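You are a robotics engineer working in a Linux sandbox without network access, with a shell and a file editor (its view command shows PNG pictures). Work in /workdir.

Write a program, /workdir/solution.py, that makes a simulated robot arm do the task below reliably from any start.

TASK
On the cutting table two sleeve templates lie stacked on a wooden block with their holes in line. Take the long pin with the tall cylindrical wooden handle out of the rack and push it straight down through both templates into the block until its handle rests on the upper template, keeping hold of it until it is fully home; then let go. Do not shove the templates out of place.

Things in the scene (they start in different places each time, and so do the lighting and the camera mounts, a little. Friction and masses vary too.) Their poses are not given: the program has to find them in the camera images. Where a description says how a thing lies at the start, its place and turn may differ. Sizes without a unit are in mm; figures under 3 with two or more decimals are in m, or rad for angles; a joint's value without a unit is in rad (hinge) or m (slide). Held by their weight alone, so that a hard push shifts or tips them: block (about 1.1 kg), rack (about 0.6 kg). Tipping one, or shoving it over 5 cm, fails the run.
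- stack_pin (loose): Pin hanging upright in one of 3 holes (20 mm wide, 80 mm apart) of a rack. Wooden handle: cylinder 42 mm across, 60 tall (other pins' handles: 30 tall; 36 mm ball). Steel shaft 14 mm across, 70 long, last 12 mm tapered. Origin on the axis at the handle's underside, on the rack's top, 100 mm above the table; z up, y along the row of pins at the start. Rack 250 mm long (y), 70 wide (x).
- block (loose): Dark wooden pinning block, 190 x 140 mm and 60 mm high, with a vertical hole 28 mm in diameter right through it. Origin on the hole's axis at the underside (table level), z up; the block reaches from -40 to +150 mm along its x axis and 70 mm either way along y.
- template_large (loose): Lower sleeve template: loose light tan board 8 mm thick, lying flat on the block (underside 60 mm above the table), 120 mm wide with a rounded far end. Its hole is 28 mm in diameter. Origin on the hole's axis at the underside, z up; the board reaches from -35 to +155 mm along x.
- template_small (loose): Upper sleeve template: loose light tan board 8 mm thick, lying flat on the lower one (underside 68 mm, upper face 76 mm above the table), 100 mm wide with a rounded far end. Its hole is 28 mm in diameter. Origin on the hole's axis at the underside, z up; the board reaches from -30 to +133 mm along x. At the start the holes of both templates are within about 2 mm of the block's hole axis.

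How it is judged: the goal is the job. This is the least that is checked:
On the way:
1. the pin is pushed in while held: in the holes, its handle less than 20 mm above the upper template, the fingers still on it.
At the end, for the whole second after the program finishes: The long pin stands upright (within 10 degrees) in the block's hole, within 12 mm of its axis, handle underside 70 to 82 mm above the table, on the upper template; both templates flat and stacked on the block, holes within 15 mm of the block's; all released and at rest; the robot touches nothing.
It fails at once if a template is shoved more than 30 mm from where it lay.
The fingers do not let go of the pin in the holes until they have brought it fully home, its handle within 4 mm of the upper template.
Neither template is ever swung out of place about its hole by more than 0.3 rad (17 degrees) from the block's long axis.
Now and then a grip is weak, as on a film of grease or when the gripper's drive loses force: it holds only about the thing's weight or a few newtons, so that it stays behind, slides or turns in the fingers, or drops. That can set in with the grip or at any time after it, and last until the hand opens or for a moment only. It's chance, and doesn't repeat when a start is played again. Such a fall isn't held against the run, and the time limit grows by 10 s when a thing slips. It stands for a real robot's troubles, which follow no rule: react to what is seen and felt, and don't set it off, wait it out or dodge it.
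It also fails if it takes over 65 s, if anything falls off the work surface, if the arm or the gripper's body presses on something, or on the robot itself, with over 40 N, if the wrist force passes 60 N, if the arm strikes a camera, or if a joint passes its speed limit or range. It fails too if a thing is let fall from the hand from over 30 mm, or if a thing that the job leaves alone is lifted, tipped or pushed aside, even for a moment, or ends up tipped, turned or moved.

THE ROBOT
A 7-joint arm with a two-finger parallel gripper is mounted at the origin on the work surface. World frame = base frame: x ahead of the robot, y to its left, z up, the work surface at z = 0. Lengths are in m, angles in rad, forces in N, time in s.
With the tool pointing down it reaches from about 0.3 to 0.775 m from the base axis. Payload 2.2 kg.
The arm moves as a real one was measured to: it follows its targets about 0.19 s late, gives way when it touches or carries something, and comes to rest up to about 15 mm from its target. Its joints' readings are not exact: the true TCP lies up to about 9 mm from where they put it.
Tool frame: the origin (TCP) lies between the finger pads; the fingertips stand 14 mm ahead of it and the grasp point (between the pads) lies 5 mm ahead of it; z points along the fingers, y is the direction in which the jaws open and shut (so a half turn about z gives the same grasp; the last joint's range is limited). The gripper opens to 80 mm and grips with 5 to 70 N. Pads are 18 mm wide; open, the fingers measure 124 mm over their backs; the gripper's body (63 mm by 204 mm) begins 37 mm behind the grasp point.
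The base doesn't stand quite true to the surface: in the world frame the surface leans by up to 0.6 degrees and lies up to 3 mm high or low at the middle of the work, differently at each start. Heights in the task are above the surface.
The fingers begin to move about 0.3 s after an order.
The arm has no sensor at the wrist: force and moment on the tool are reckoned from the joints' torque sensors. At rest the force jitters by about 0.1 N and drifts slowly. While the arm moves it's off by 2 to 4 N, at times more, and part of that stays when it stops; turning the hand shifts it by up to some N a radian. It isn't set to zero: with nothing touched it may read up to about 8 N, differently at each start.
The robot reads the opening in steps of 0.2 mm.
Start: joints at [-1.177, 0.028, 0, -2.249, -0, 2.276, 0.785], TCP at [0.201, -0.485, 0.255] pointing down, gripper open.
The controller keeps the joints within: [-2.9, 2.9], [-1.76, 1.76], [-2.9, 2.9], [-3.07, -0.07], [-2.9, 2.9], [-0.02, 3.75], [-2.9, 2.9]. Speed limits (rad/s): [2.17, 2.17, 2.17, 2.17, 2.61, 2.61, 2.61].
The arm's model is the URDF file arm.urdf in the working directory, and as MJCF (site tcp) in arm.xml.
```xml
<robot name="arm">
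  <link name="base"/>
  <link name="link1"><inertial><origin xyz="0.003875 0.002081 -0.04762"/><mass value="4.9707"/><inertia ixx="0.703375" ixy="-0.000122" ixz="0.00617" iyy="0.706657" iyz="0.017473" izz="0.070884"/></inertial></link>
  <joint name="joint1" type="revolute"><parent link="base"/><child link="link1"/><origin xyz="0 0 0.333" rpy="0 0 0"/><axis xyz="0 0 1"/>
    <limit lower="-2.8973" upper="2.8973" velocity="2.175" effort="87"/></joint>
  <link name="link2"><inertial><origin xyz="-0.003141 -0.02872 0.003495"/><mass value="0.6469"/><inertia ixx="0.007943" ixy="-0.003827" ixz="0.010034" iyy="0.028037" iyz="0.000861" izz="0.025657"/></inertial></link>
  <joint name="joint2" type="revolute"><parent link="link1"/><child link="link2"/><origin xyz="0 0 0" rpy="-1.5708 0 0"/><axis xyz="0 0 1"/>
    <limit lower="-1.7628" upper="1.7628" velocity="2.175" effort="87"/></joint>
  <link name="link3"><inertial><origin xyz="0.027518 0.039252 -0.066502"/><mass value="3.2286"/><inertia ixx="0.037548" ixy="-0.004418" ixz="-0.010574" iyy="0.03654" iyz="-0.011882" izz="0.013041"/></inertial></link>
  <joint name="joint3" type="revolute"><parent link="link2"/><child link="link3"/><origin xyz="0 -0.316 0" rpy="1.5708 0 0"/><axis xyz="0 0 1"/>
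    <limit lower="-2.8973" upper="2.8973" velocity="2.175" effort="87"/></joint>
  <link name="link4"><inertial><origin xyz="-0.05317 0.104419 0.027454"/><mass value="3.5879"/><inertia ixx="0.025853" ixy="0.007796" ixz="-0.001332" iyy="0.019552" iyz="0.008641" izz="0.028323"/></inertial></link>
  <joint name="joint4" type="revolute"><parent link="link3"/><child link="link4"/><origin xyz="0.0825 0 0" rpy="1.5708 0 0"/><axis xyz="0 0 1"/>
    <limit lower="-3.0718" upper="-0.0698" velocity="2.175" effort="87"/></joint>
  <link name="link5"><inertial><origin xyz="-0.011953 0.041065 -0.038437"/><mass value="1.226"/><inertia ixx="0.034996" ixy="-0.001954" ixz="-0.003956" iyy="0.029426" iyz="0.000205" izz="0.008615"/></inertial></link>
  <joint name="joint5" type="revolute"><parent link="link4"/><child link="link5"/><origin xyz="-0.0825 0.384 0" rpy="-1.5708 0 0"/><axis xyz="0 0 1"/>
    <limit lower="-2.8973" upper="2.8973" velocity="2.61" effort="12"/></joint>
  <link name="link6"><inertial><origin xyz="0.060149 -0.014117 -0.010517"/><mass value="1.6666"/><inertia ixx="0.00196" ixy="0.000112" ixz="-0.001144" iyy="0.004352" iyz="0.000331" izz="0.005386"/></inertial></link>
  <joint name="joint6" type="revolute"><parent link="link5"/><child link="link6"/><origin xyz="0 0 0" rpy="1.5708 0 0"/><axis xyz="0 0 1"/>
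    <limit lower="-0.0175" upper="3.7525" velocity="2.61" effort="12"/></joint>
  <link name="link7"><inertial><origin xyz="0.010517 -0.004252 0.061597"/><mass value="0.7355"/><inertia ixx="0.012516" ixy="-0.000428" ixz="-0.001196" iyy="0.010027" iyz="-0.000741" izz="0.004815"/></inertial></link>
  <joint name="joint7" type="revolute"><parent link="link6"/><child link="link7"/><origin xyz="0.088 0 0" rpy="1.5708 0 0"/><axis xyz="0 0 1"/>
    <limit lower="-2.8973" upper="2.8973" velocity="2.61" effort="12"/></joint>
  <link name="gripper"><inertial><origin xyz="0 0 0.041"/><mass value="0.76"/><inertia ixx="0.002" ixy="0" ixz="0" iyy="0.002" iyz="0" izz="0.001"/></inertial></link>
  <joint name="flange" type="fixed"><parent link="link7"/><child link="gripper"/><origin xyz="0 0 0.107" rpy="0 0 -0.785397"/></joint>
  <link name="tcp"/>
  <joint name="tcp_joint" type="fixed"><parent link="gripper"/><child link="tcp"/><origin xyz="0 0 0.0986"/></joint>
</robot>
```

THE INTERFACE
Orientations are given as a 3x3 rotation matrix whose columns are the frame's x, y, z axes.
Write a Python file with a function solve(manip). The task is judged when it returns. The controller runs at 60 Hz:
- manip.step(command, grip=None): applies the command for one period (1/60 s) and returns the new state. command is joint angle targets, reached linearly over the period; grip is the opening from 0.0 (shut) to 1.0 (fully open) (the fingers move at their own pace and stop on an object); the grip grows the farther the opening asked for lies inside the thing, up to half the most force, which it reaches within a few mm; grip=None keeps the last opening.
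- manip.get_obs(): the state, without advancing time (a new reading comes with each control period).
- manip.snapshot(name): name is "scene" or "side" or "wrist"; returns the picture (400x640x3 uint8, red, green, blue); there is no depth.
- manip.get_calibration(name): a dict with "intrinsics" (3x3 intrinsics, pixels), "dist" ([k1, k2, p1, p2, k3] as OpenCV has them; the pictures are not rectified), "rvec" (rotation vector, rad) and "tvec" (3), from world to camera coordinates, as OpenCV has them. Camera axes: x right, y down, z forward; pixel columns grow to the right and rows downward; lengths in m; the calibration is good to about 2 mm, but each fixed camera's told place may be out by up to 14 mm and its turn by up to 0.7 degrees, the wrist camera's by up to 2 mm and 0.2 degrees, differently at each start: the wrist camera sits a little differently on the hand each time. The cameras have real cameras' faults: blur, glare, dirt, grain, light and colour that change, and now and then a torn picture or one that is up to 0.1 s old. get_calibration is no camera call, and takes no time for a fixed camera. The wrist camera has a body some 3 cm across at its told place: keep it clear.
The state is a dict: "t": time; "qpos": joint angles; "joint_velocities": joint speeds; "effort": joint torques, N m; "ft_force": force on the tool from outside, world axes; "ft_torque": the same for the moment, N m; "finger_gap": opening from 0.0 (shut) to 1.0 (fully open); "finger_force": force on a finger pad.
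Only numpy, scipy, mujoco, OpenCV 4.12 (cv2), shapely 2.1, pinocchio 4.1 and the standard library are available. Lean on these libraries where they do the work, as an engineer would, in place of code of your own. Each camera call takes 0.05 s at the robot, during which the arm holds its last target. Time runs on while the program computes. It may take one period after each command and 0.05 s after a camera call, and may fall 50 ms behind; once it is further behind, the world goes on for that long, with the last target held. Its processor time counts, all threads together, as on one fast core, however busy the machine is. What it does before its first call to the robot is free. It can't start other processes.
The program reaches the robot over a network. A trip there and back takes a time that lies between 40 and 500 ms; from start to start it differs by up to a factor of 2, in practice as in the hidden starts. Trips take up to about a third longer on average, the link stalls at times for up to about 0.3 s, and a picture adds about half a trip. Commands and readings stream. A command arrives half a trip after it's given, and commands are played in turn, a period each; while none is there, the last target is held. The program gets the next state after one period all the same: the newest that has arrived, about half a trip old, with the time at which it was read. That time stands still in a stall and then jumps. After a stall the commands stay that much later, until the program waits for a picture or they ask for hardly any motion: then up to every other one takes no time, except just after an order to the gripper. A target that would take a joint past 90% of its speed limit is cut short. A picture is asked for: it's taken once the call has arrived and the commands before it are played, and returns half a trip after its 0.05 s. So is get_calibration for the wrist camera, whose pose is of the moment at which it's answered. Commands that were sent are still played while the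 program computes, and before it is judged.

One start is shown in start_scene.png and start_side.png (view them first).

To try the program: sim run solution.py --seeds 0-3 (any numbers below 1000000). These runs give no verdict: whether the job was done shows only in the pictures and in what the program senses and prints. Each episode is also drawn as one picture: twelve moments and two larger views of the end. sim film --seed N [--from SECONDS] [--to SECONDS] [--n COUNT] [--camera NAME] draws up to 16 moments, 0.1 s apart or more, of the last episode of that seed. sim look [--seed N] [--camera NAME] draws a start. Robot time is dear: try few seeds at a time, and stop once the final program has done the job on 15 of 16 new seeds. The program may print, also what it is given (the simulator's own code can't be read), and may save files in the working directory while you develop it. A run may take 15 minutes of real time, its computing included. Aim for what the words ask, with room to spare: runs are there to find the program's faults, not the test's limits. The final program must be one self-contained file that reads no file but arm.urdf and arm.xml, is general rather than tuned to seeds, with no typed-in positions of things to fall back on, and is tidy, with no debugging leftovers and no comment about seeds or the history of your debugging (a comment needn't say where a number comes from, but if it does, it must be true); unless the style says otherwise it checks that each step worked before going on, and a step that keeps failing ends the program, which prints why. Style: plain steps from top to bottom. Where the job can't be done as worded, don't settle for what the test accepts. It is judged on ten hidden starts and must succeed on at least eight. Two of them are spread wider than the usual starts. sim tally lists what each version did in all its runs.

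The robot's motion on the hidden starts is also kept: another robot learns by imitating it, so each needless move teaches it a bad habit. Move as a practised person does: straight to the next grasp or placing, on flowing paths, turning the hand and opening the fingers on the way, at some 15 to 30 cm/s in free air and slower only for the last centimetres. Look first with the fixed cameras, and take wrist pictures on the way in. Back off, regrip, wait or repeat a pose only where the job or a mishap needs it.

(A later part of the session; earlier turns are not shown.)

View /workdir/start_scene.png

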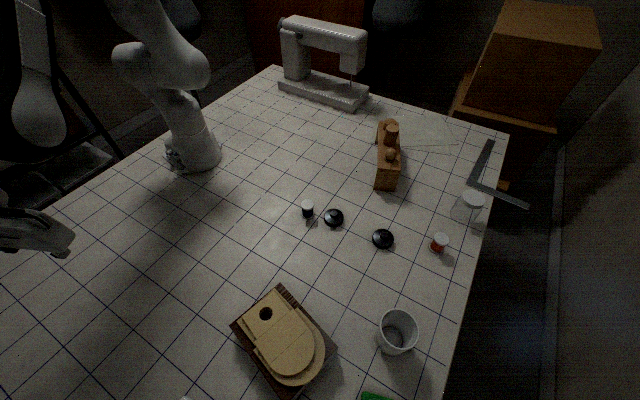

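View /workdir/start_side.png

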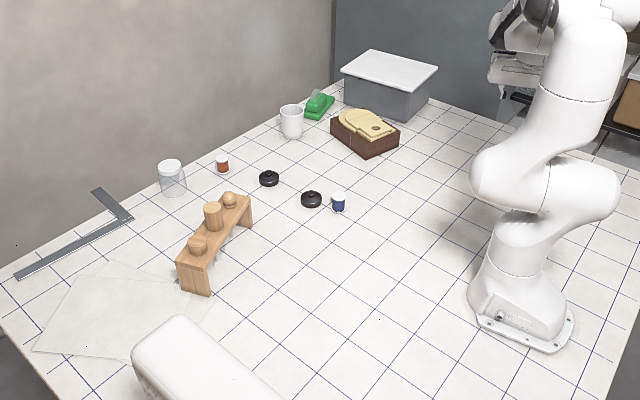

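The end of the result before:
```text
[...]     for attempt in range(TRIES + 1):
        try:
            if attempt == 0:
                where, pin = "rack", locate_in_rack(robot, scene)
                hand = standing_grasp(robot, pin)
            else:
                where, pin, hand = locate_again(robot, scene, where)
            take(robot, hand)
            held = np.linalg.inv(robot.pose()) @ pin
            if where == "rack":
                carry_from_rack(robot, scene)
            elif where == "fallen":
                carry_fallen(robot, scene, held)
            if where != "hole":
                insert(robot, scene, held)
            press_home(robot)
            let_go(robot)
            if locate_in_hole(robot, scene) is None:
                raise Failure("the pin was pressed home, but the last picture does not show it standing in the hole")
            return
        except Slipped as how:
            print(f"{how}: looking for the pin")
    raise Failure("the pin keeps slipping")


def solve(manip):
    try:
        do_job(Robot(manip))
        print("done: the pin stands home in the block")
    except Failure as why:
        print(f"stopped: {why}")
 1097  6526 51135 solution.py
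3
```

```bash
cd /workdir; python3 - <<'E'
s=open('solution.py').read()
def rep(a,b):
    global s
    assert a in s,a
    s=s.replace(a,b)
p='''def pushed(robot, rest_force, limit):
    return np.linalg.norm(robot.state["ft_force"] - rest_force) > limit


'''
rep(p,'');rep("def level_distance",p+"def level_distance")
rep('''PRESS = 0.007  # how far past home the hand is sent; the soft arm turns this into some 4 N


''','')
rep('''DROOP = 0.005              # the hand hangs about this much lower than the joints tell
PIN_WEIGHT = 1.3
''','''PRESS = 0.007              # how far past home the hand is sent; the soft arm turns this into a few newtons
DROOP = 0.005              # things lie about this much higher as the wrist camera and the joints place them
PIN_WEIGHT = 1.3           # N
''')
rep("FAST = 0.27\n","FAST = 0.27                # m/s in free air\n")
rep('''HANDLE_SEEN = 0.33         # the least score of a standing handle: wood shows faintly against wood
''','')
rep("pin_score > HANDLE_SEEN","pin_score > 0.33");rep("score > HANDLE_SEEN","score > 0.44")
rep("held_up - 0.002","held_up - PRESS / 2")
rep("    for _ in range(2):\n        pin, score = fit_standing","    for _ in range(TRIES):\n        pin, score = fit_standing")
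rep('''OBSTACLES = {"stack": box(-0.04, 0.155, -0.07, 0.07, -STACK_TOP, 0), "rack": box(-0.035, 0.035, -0.125, 0.125, -RACK_TOP, 0.04)}''',
'''STACK_BOUNDS = box(-0.040, 0.155, -0.070, 0.070, -STACK_TOP, 0)
RACK_BOUNDS = box(-0.035, 0.035, -0.125, 0.125, -RACK_TOP, 0.040)''')
rep('''    for name, part in OBSTACLES.items():
        room = np.minimum(room, part.distance(apply(np.linalg.inv(getattr(scene, name)), points)))''','''    for bounds, T in ((STACK_BOUNDS, scene.stack), (RACK_BOUNDS, scene.rack)):
        room = np.minimum(room, bounds.distance(apply(np.linalg.inv(T), points)))''')
rep('OBSTACLES["rack"]','RACK_BOUNDS')
rep('''        if np.abs(pose_error(goal, hand_pose(q))).max() > 0.003 or (knots < LOW + 0.03).any() or (knots > HIGH - 0.03).any():''','''        if np.abs(pose_error(goal, hand_pose(q))).max() > 0.003 or not within_ranges(knots, 0.03):''')
rep("(back > LOW + 0.12).all() and (back < HIGH - 0.12).all()","within_ranges(back, 0.12)")
rep("def route(",'''def within_ranges(joints, margin):
    return (joints > LOW + margin).all() and (joints < HIGH - margin).all()


def route(''')
rep('''    found = places and (go_to_lying(robot, scene, pin, [(square, False), (square, True)]) or go_to_lying(
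        robot, scene, pin, [(square + lean, flipped) for lean in (-0.35, 0.35) for flipped in (False, True)]))
''','''    plumb = [(square, flipped) for flipped in (False, True)]
    leaning = [(square + lean, flipped) for lean in (-0.35, 0.35) for flipped in (False, True)]
    found = places and (go_to_lying(robot, scene, pin, plumb) or go_to_lying(robot, scene, pin, leaning))
''')
rep('''        self.heading, self.sliding, self.steady, self.trim = np.zeros((4, 7))''','''        self.heading, self.sliding = np.zeros((2, 7))  # the way each joint last moved, and the same smoothed
        self.steady, self.trim = np.zeros((2, 7))      # torques added for sag and load, and for what remains''')
open('solution.py','w').write(s)
E
sed -n '1,/^# -* the arm/p' solution.py; python3 - <<'E'
import pickle,glob,numpy as np
for f in sorted(glob.glob('/workdir/data/*/run_*')):
    d=pickle.load(open(f,'rb'));F=[x for x in d['fits'] if x[1]=='STACK' and x[0]>1]
    if F:
        p=d['pics'][F[-1][0]];L=d['log'][p['step']:p['step']+80]
        if len(L)>70: print(round(max(np.linalg.norm(l[1]['ft_force']-p['state']['ft_force']) for l in L),1),end=' ')
E
```

```text
"""Take the long pin from the rack and push it home through the two templates.

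Things are found by laying 3-D models of their edges over the pictures: roughly in the fixed
cameras, then exactly in one wrist picture on the way in to the pin and one on the way in to the hole.
Poses are 4x4 matrices in the world frame; lengths are in metres.
"""
import itertools
from collections import deque
from copy import copy
from types import SimpleNamespace

import cv2
import mujoco
import numpy as np
from scipy.ndimage import distance_transform_edt, gaussian_filter1d, map_coordinates
from scipy.optimize import least_squares
from scipy.spatial import ConvexHull
from scipy.spatial.transform import Rotation
from shapely import Point

cv2.setNumThreads(1)

X, Y, Z = np.eye(3)
RACK_TOP, SLOT_PITCH = 0.100, 0.080
HANDLE_R, HANDLE_H, SHAFT_R, SHAFT_L = 0.021, 0.060, 0.007, 0.070
STACK_TOP, BOARDS, HOLE_R = 0.076, 0.016, 0.014


class Failure(Exception):
    """A step that cannot be done; ends the program."""


class Slipped(Exception):
    """The pin is no longer in the fingers and has to be found again."""


# ------------------------------------------------------------------ geometry

def unit(v):
    return v / np.linalg.norm(v, axis=-1, keepdims=True)


def turn(vector):
    return cv2.Rodrigues(np.asarray(vector, float))[0]


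def turn_vector(R):
    return cv2.Rodrigues(np.ascontiguousarray(R))[0].ravel()


def frame(p, R=np.eye(3)):
    T = np.eye(4)
    T[:3, :3], T[:3, 3] = R, p
    return T


def apply(T, points):
    return points @ T[:3, :3].T + T[:3, 3]


def raised(T, height):
    return frame(height * Z) @ T


def pose_error(goal, T):
    return np.r_[goal[:3, 3] - T[:3, 3], turn_vector(goal[:3, :3] @ T[:3, :3].T)]


# ------------------------------------------------------------------ models of the things

class Solid:
    """A convex part of a thing, in the thing's own frame. A dark part is darker than what surrounds it."""

    def __init__(self, corners, dark=False):
        hull = ConvexHull(corners)
        self.corners, self.dark = corners, dark
        self.faces = hull.equations
        self.planes = np.unique(hull.equations.round(7), axis=0)
        face, k = np.nonzero(hull.neighbors > np.arange(len(hull.neighbors))[:, None])
        self.sides = np.c_[face, hull.neighbors[face, k]]
        self.ends = corners[np.c_[hull.simplices[face, (k + 1) % 3], hull.simplices[face, (k + 2) % 3]]]
        self.sharp = (self.faces[self.sides[:, 0], :3] * self.faces[self.sides[:, 1], :3]).sum(1) < 0.7

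    def edges(self, eye, spacing):
        """Points and directions along the outline and along the creases that face the eye."""
        facing = (self.faces[:, :3] @ eye + self.faces[:, 3] > 0)[self.sides].sum(1)
        ends = self.ends[(facing == 1) | ((facing == 2) & self.sharp)]
        along = ends[:, 1] - ends[:, 0]
        reach = np.cumsum(np.linalg.norm(along, axis=1))
        s = np.arange(spacing / 2, reach[-1], spacing)
        i = np.searchsorted(reach, s)
        return ends[i, 1] - unit(along[i]) * (reach[i] - s)[:, None], unit(along[i])

    def hides(self, eye, points):
        """Whether the line of sight to each point passes through this part."""
        at_eye = self.planes[:, :3] @ eye + self.planes[:, 3] + 3e-4
        rate = (points - eye) @ self.planes[:, :3].T + 1e-12
        cross = -at_eye / rate
        return np.where(rate < 0, cross, 0).max(1) < np.minimum(np.where(rate > 0, cross, 1).min(1), 1)

    def distance(self, points):
        """A lower bound on each point's distance from this part."""
        return (points @ self.planes[:, :3].T + self.planes[:, 3]).max(-1)


def prism(outline, z0, z1, dark=False):
    return Solid(np.array([[x, y, z] for x, y in outline for z in (z0, z1)]), dark)


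def box(x0, x1, y0, y1, z0, z1, dark=False):
    return prism([(x0, y0), (x0, y1), (x1, y1), (x1, y0)], z0, z1, dark)


def lathe(*rings):
    """A turned part, from (radius, height) pairs."""
    angles = np.arange(32) * np.pi / 16
    return Solid(np.array([[r * np.cos(a), r * np.sin(a), z] for r, z in rings for a in angles]))


def template(back, front, half_width, half_head, z):
    arc = [(front - half_width * (1 - np.cos(a)), half_width * np.sin(a)) for a in np.linspace(-np.pi / 2, np.pi / 2, 17)]
    return [box(-back, back, -half_head, half_head, z, z + 0.008),
            prism([(back, -half_width), (back, half_width)] + arc, z, z + 0.008)]


def hole_seen_from(eye):
    """The hole's rim, and the dark patch where the eye sees past both boards into the block."""
    rim = Point(0, 0).buffer(HOLE_R, 8)
    patch = rim.intersection(Point(eye[:2] * BOARDS / (eye[2] + BOARDS)).buffer(HOLE_R, 8))
    return [prism(shape.exterior.coords, 0, 1e-4, dark=True) for shape in (rim, patch) if not shape.is_empty]


# Origins: the middle of the rack's top, the hole in the upper template's face, the handle's underside.
RACK = [box(-0.035, 0.035, -0.125, 0.125, -0.012, 0),
        box(-0.035, 0.035, -0.125, -0.113, -RACK_TOP, -0.012),
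        box(-0.035, 0.035, 0.113, 0.125, -RACK_TOP, -0.012)]
BLOCK = [box(-0.040, 0.150, -0.070, 0.070, -STACK_TOP, -BOARDS, dark=True)]
TEMPLATES = template(0.035, 0.155, 0.060, 0.050, -BOARDS) + template(0.030, 0.133, 0.050, 0.042, -BOARDS / 2)
STACK = BLOCK + TEMPLATES + [lathe((HOLE_R, 0), (HOLE_R, 1e-4))]
HANDLE = [lathe((HANDLE_R, 0), (HANDLE_R, HANDLE_H))]
PIN = HANDLE + [lathe((SHAFT_R, 0), (SHAFT_R, 0.012 - SHAFT_L), (0.002, -SHAFT_L))]
CENTRED_PIN = [Solid(part.corners - HANDLE_H / 2 * Z) for part in PIN]
TALL, SHORT = ([lathe((HANDLE_R, bottom), (HANDLE_R, top)) for bottom in (0, top - 1e-4)] for top in (HANDLE_H, 0.030))


def slot_pose(rack, slot):
    return rack @ frame(slot * SLOT_PITCH * Y)


# ------------------------------------------------------------------ fitting models to pictures

class View:
    """One picture, freed of lens distortion, with the pose of its camera."""

    def __init__(self, picture, calibration, pose):
        self.K, self.pose, self.eye = np.asarray(calibration["intrinsics"]), pose, pose[:3, 3]
        self.picture = cv2.undistort(picture, self.K, np.asarray(calibration["dist"]))
        self.colour = cv2.medianBlur(self.picture, 3).astype(np.float32) + 12

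    def project(self, points):
        h = (points - self.eye) @ (self.K @ self.pose[:3, :3].T).T
        return h[..., :2] / np.maximum(h[..., 2:], 1e-3)

    def sample(self, pixels):
        return cv2.remap(self.colour, pixels.astype(np.float32), None, cv2.INTER_LINEAR, borderMode=cv2.BORDER_REPLICATE)

    def inside(self, pixels):
        return ((pixels > 5) & (pixels < np.array(self.colour.shape[1::-1]) - 6)).all(-1)


def camera_pose(calibration):
    return np.linalg.inv(frame(np.ravel(calibration["tvec"]), turn(np.ravel(calibration["rvec"]))))


def visible_edges(view, parts, T, others=(), spacing=0.005):
    """World points on the edges of a thing at pose T that the view can show, their outward image normals,
    and whether their part is dark. `others` lists the (parts, pose) of things that may stand in front."""
    found = [part.edges(apply(np.linalg.inv(T), view.eye), spacing) for part in parts]
    owner = np.repeat(np.arange(len(parts)), [len(p) for p, _ in found])
    points = apply(T, np.vstack([p for p, _ in found]))
    along = np.vstack([d for _, d in found]) @ T[:3, :3].T
    pixels = view.project(points)
    centres = view.project(apply(T, np.array([part.corners.mean(0) for part in parts])))
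    normals = unit(view.project(points + 1e-4 * along) - pixels + 1e-12)[:, ::-1] * [1, -1]
    normals[((pixels - centres[owner]) * normals).sum(1) < 0] *= -1
    seen = view.inside(pixels)
    for blockers, pose in [(parts, T), *others]:
        back = np.linalg.inv(pose)
        for part in blockers:
            seen[seen] = ~part.hides(apply(back, view.eye), apply(back, points[seen]))
    return points[seen], normals[seen], np.array([part.dark for part in parts])[owner[seen]]


def edge_profiles(view, pixels, normals, dark, reach):
    """Edge strength (0 to 1) along each normal, every half pixel from -reach to +reach. An edge is a step
    in lightness (upward, out of a dark part) or a step from the warm colour of wood to a colder one."""
    line = pixels[:, None] + np.arange(-2 * reach, 2 * reach + 1)[:, None] / 2 * normals[:, None]
    beside = (normals[:, ::-1] * [1, -1])[:, None]
    colour = sum(view.sample(line + s * beside) for s in (-2, 0, 2))
    slope = 2 * gaussian_filter1d(colour, 1.6, axis=1, order=1) / cv2.blur(colour, (21, 1))
    lighter, colder = slope.mean(2), np.maximum(slope[..., 2] - slope[..., 0], 0)
    strength = np.where(dark[:, None], np.maximum(lighter, 0), np.hypot(lighter, 2.5 * colder))
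    return strength / (strength + 0.04)


def shift(v):
    return np.r_[v, 0, 0, 0]


def spin(v):
    return np.r_[0, 0, 0, v]


def fit(view, parts, T, moves, others=(), spacing=0.005, ranges=(np.inf, 5, 2, 0.7)):
    """Moves a thing until its edges lie on the picture's; returns the pose and a score from 0 to 1.
    Each of `moves` is a shift, or a turn about the thing's origin, as far as is searched either way.
    A grid of their mixtures is tried once for each of `ranges`, which bounds the edges' travel in pixels."""
    moves = np.array(moves)
    count = {1: 21, 2: 21, 3: 11, 4: 7}.get(len(moves), 5)
    grid = np.array(list(itertools.product(np.linspace(-1, 1, count), repeat=len(moves))))
    moved, score = np.zeros(len(moves)), 0.0
    for travel in ranges:
        points, normals, dark = visible_edges(view, parts, T, others, spacing)
        if len(points) < 12:
            return T, 0.0
        pixels, pivot = view.project(points), T[:3, 3]
        flow = np.array([100 * ((view.project(points + (m[:3] + np.cross(m[3:], points - pivot)) / 100) - pixels)
                                * normals).sum(1) for m in moves])
        axes = np.eye(len(moves))
        if np.isfinite(travel):
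            axes, size, _ = np.linalg.svd(flow / np.sqrt(len(points)), full_matrices=False)
            axes = axes.T * np.minimum(0.6, travel / (size + 1e-9))[:, None]
        trials, flow = grid @ axes, axes @ flow
        reach = min(int(np.abs(flow).sum(0).max()) + 4, 120)
        profiles = edge_profiles(view, pixels, normals, dark, reach)
        profiles = gaussian_filter1d(profiles, np.abs(flow).mean(1).max() * 2 / count + 0.1, axis=1)
        columns = (grid @ (2 * flow) + 2 * reach).astype(np.float32)
        rows = np.tile(np.arange(len(points), dtype=np.float32), (len(grid), 1))
        scores = cv2.remap(profiles, columns, rows, cv2.INTER_LINEAR).mean(1)
        best = np.argmax(scores * (1 - 0.02 * ((moved + trials) ** 2).sum(1)))
        step, moved, score = trials[best] @ moves, moved + trials[best], float(scores[best])
        T = frame(pivot + step[:3], turn(step[3:]) @ T[:3, :3])
    return T, score


def level_moves(distance, yaw=None):
    return [shift(distance * X), shift(distance * Y)] + ([spin(yaw * Z)] if yaw else [])


def depth_move(view, T, distance):
    return shift(distance * unit(T[:3, 3] - view.eye))


def fit_rack(view, rack, slot, others):
    """The rack's pose from close by, with the tall handle taken to be in the given slot."""
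    parts = HANDLE + [Solid(part.corners - slot * SLOT_PITCH * Y) for part in RACK]
    crosswise, along = rack[:3, 0], rack[:3, 1]
    rack = slot_pose(rack, slot)
    rack, _ = fit(view, parts, rack, level_moves(0.030, 0.05), others, 0.007, (np.inf, 6))
    rack, _ = fit(view, parts, rack, [shift(0.035 * along), shift(0.004 * crosswise)], others, 0.004, (np.inf,))
    others, rack = [*others, (HANDLE, rack)], slot_pose(rack, -slot)
    return fit(view, RACK, rack, level_moves(0.005, 0.03) + [depth_move(view, rack, 0.014)], others)


def fit_standing_pin(view, pin, others, play=0.005):
    return fit(view, HANDLE, pin, level_moves(play), others, 0.002, (np.inf, 2))


def tallness(view, T):
    """How much better the picture shows a tall handle standing at T than a short one (each whole, and its top)."""
    tall, short = (np.mean([fit(view, [part], T, level_moves(0.003), (), 0.003, (np.inf,))[1] for part in handle])
                   for handle in (TALL, SHORT))
    return tall - short


def fit_hole(view, stack, others):
    """The stack's pose from close by. The hole gives the direction, and the block's outline the distance;
    from a slant the templates may hide the block, and their outline serves instead."""
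    hole = hole_seen_from(apply(np.linalg.inv(stack), view.eye))
    starts = [frame([x, y, 0]) @ stack for x, y in itertools.product(np.linspace(-0.024, 0.024, 4), repeat=2)]
    stack, _ = max((fit(view, hole, T, level_moves(0.009), (), 0.003, (np.inf,)) for T in starts), key=lambda f: f[1])
    stack, _ = fit(view, hole, stack, level_moves(0.006), others, 0.002, (np.inf,))
    moves = [spin(0.08 * Z), shift(0.003 * stack[:3, 1]), depth_move(view, stack, 0.016)]
    for parts, in_front in ((BLOCK, [*others, (TEMPLATES, stack)]), (TEMPLATES, others)):
        T, _ = fit(view, parts, stack, moves, in_front, 0.003, (np.inf,))
        T, score = fit(view, parts, T, level_moves(0.003, 0.03) + [depth_move(view, T, 0.006)], in_front, 0.003, (3, 1.5, 0.7))
        if score > 0.58:
            break
    return fit(view, hole_seen_from(apply(np.linalg.inv(T), view.eye)), T, level_moves(0.006), others, 0.001, (np.inf, 1))


def fit_held_pin(view, hand, held, others):
    """The pin's pose in the hand's frame: near where it was gripped, unless the picture clearly shows
    that it has slid or swung between the pads."""
    pin = hand @ held
    axis, jaws = pin[:3, 2], hand[:3, 1]
    sideways = np.cross(jaws, axis)
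    close = [shift(0.004 * sideways), shift(0.0025 * axis), spin(0.03 * jaws), shift(0.003 * jaws)]
    kept, kept_score = fit(view, PIN, pin, close, others, 0.002, (np.inf, 1))
    slid, _ = fit(view, PIN, pin, [shift(0.008 * sideways), shift(0.024 * axis), spin(0.22 * jaws)], others, 0.003, (np.inf, 6))
    slid, slid_score = fit(view, PIN, slid, close, others, 0.002, (np.inf, 2, 0.7))
    pin, score = (slid, slid_score) if slid_score > kept_score + 0.08 else (kept, kept_score)
    return np.linalg.inv(hand) @ pin, score


# ------------------------------------------------------------------ searching the table with the fixed cameras

SEEN = 0.48  # the least score of a true fit in a fixed camera
CELL = 0.006
GRID = np.stack(np.meshgrid(np.arange(0.15, 0.92, CELL), np.arange(-0.62, 0.62, CELL), indexing="ij"), -1)


def grid_points(height):
    return np.dstack([GRID, np.full(GRID.shape[:2], height)])


def above_surroundings(layer):
    return layer - (cv2.medianBlur(np.clip(layer * 100 + 100, 0, 255).astype(np.uint8), 61) / np.float32(100) - 1)


def plan_view(view, height):
    """The picture laid out on a level plane: how light each cell of GRID is, and how much warmer
    (red to blue) and redder (red to green) than the table around it."""
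    pixels = view.project(grid_points(height))
    red, green, blue = cv2.split(np.log(sum(view.sample(pixels + d) for d in itertools.product((-0.5, 0.5), repeat=2))))
    seen = view.inside(pixels)
    return (red + green) / 2, above_surroundings(red - blue) * seen, above_surroundings(red - green) * seen


def woodiness(warmth):
    return np.clip((warmth - 0.04) / 0.2, 0, 1)


def stencil(yaw, test, radius):
    """A kernel that averages the cells whose place (x, y), in a frame turned by yaw, passes the test."""
    a, b = np.meshgrid(*[np.arange(-radius, radius + 1) * CELL] * 2, indexing="ij")
    cells = test(a * np.cos(yaw) + b * np.sin(yaw), b * np.cos(yaw) - a * np.sin(yaw))
    return (cells / cells.sum()).astype(np.float32)


def rack_stencil(yaw):
    """The rack's top against the table around it."""
    def top(x, y, rim=0.0):
        return (abs(x) < 0.035 + rim) & (abs(y) < 0.125 + rim)

    return stencil(yaw, top, 27) - 0.6 * stencil(yaw, lambda x, y: top(x, y, 0.025) & ~top(x, y, 0.004), 27)


def stack_stencils(yaw):
    """About the middle of the block: its whole top, and the light boards against the dark rim and hole."""
    def top(x, y):
        return (abs(x) < 0.095) & (abs(y) < 0.070)

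    def boards(x, y, rim):
        return (x > -0.090 - rim) & (np.hypot(np.maximum(x - 0.040, 0), y) < 0.057 + rim)

    def hole(x, y, rim):
        return np.hypot(x + 0.055, y) < HOLE_R + rim

    return stencil(yaw, top, 20), (stencil(yaw, lambda x, y: boards(x, y, -0.008) & ~hole(x, y, 0.005), 20)
                                   - 0.7 * stencil(yaw, lambda x, y: top(x, y) & ~boards(x, y, 0), 20)
                                   - 0.3 * stencil(yaw, lambda x, y: hole(x, y, -0.002), 20))


RACK_STENCILS = {yaw: rack_stencil(yaw) for yaw in np.radians(np.arange(-90, 90, 7.5))}
STACK_STENCILS = {yaw: stack_stencils(yaw) for yaw in np.radians(np.arange(-180, 180, 10))}


def agreed(maps):
    """The cameras' score maps added up, with slack for their calibration errors."""
    return sum(cv2.dilate(m, np.ones((5, 5), np.uint8)) + 0.1 * m for m in maps)


def best_place(maps_by_yaw, height):
    totals = np.array([agreed(maps) for maps in maps_by_yaw.values()])
    k, i, j = np.unravel_index(totals.argmax(), totals.shape)
    return frame([*GRID[i, j], height], turn(list(maps_by_yaw)[k] * Z))


def fit_in_each(views, parts, T):
    return [fit(view, parts, T, level_moves(0.027, 0.16), spacing=0.008, ranges=(np.inf, 2.5)) for view in views]


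def mean_pose(fits):
    """The mean of the fits that are good, or None."""
    poses = [T for T, score in fits if score > SEEN]
    if poses:
        return frame(np.mean(poses, 0)[:3, 3], Rotation.from_matrix(np.array(poses)[:, :3, :3]).mean().as_matrix())
    return None


def find_stack(views):
    plans = [(light, woodiness(warmth)) for light, warmth, _ in (plan_view(view, STACK_TOP - BOARDS / 2) for view in views)]
    wood = {yaw: [cv2.filter2D(wood, -1, top) for _, wood in plans]
            for yaw, (top, _) in STACK_STENCILS.items()}
    maps = {yaw: [np.clip(cv2.filter2D(light, -1, boards), -0.2, 0.6) * w for (light, _), w in zip(plans, wood[yaw])]
            for yaw, (_, boards) in STACK_STENCILS.items()}
    return fit_in_each(views, STACK, best_place(maps, STACK_TOP) @ frame(-0.055 * X))


def find_rack(views, stack_fits):
    woods = []
    for view, (stack, _) in zip(views, stack_fits):
        rays = apply(stack, BLOCK[0].corners) - view.eye
        behind = view.eye + rays * (RACK_TOP - view.eye[2]) / rays[:, 2:]
        block = cv2.convexHull(np.int32((behind[:, :2] - GRID[0, 0])[:, ::-1] / CELL + 0.5))
        woods.append(cv2.fillConvexPoly(woodiness(plan_view(view, RACK_TOP)[1]), block, 0.2))
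    maps = {yaw: [cv2.filter2D(wood, -1, kernel) for wood in woods] for yaw, kernel in RACK_STENCILS.items()}
    return fit_in_each(views, RACK, best_place(maps, RACK_TOP))


def find_new_wood(views, start_views, stack):
    """Where a handle-sized patch of wood has appeared since the start, on the table or on the templates.
    Returns the point of the surface below it, or None."""
    best, place = 0.16, None
    x, y, _ = np.moveaxis(apply(np.linalg.inv(stack), grid_points(0)), 2, 0)
    on_stack = (x > -0.03) & (x < 0.15) & (abs(y) < 0.06)
    patch = stencil(0, lambda x, y: np.hypot(x, y) < HANDLE_R, 4)
    for surface, cells in ((0, ~on_stack), (STACK_TOP, on_stack)):
        maps = []
        for now, start in zip(views, start_views):
            (_, *colours), (_, *before) = plan_view(now, surface + 0.025), plan_view(start, surface + 0.025)
            gain = sum(weight * (a - np.maximum(b, 0)) for weight, a, b in zip((0.4, 1), colours, before))
            maps.append(cv2.filter2D(np.clip(gain, -0.05, 0.25), -1, patch))
        total = cv2.blur(agreed(maps), (3, 3)) * cells
        if total.max() > best:
            best, place = total.max(), np.r_[GRID[np.unravel_index(total.argmax(), total.shape)], surface]
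    return place


def find_clutter(views):
    """For each cell of GRID, its distance from anything that both cameras see standing on the table."""
    odd = []
    for view in views:
        light, warmth, _ = plan_view(view, 0.015)
        light = above_surroundings(cv2.medianBlur(light - np.median(light), 3))
        odd.append((light < -0.4) | (abs(cv2.medianBlur(warmth, 3)) > 0.15))
    both = cv2.morphologyEx(np.uint8(odd[0] & odd[1]), cv2.MORPH_OPEN, np.ones((2, 2), np.uint8))
    return (distance_transform_edt(both == 0) - 2) * CELL


LYING_PITCH = np.arctan2(HANDLE_R - 0.002, SHAFT_L)  # of a fallen pin that rests on its tip


def fit_fallen_pin(view, pin, others, reach):
    """A lying pin's pose, searched for within `reach` of the given one."""
    middle = frame(HANDLE_H / 2 * Z)
    pin, _ = fit(view, CENTRED_PIN, pin @ middle, level_moves(reach, 0.25), others, 0.004, (np.inf, 5))
    moves = level_moves(0.004, 0.06) + [depth_move(view, pin, 0.008), spin(0.06 * unit(np.cross(Z, pin[:3, 2])))]
    pin, score = fit(view, CENTRED_PIN, pin, moves, others, 0.003, (np.inf, 2, 0.7))
    return pin @ np.linalg.inv(middle), score


def find_fallen_pin(view, place, others):
    """The pose of a pin whose handle lies near the given point of a surface, whichever way it points."""
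    fits = []
    for yaw, pitch in itertools.product(np.arange(16) * np.pi / 8, (LYING_PITCH, 0)):
        height = HANDLE_R * np.cos(pitch) + HANDLE_H / 2 * np.sin(pitch) + 0.004
        T = frame(place + height * Z, turn(yaw * Z) @ turn((np.pi / 2 - pitch) * Y))
        fits.append(fit(view, CENTRED_PIN, T, level_moves(0.035), others, 0.005, (np.inf,)))
    fits.sort(key=lambda f: -f[1])
    return max((fit_fallen_pin(view, T @ frame(-HANDLE_H / 2 * Z), others, 0.008) for T, _ in fits[:6]), key=lambda f: f[1])


# ------------------------------------------------------------------ the arm
3.9 5.3 4.8 4.2 4.9 4.3 4.5 3.3 2.9 3.0 3.6 6.1 4.2 4.7
```

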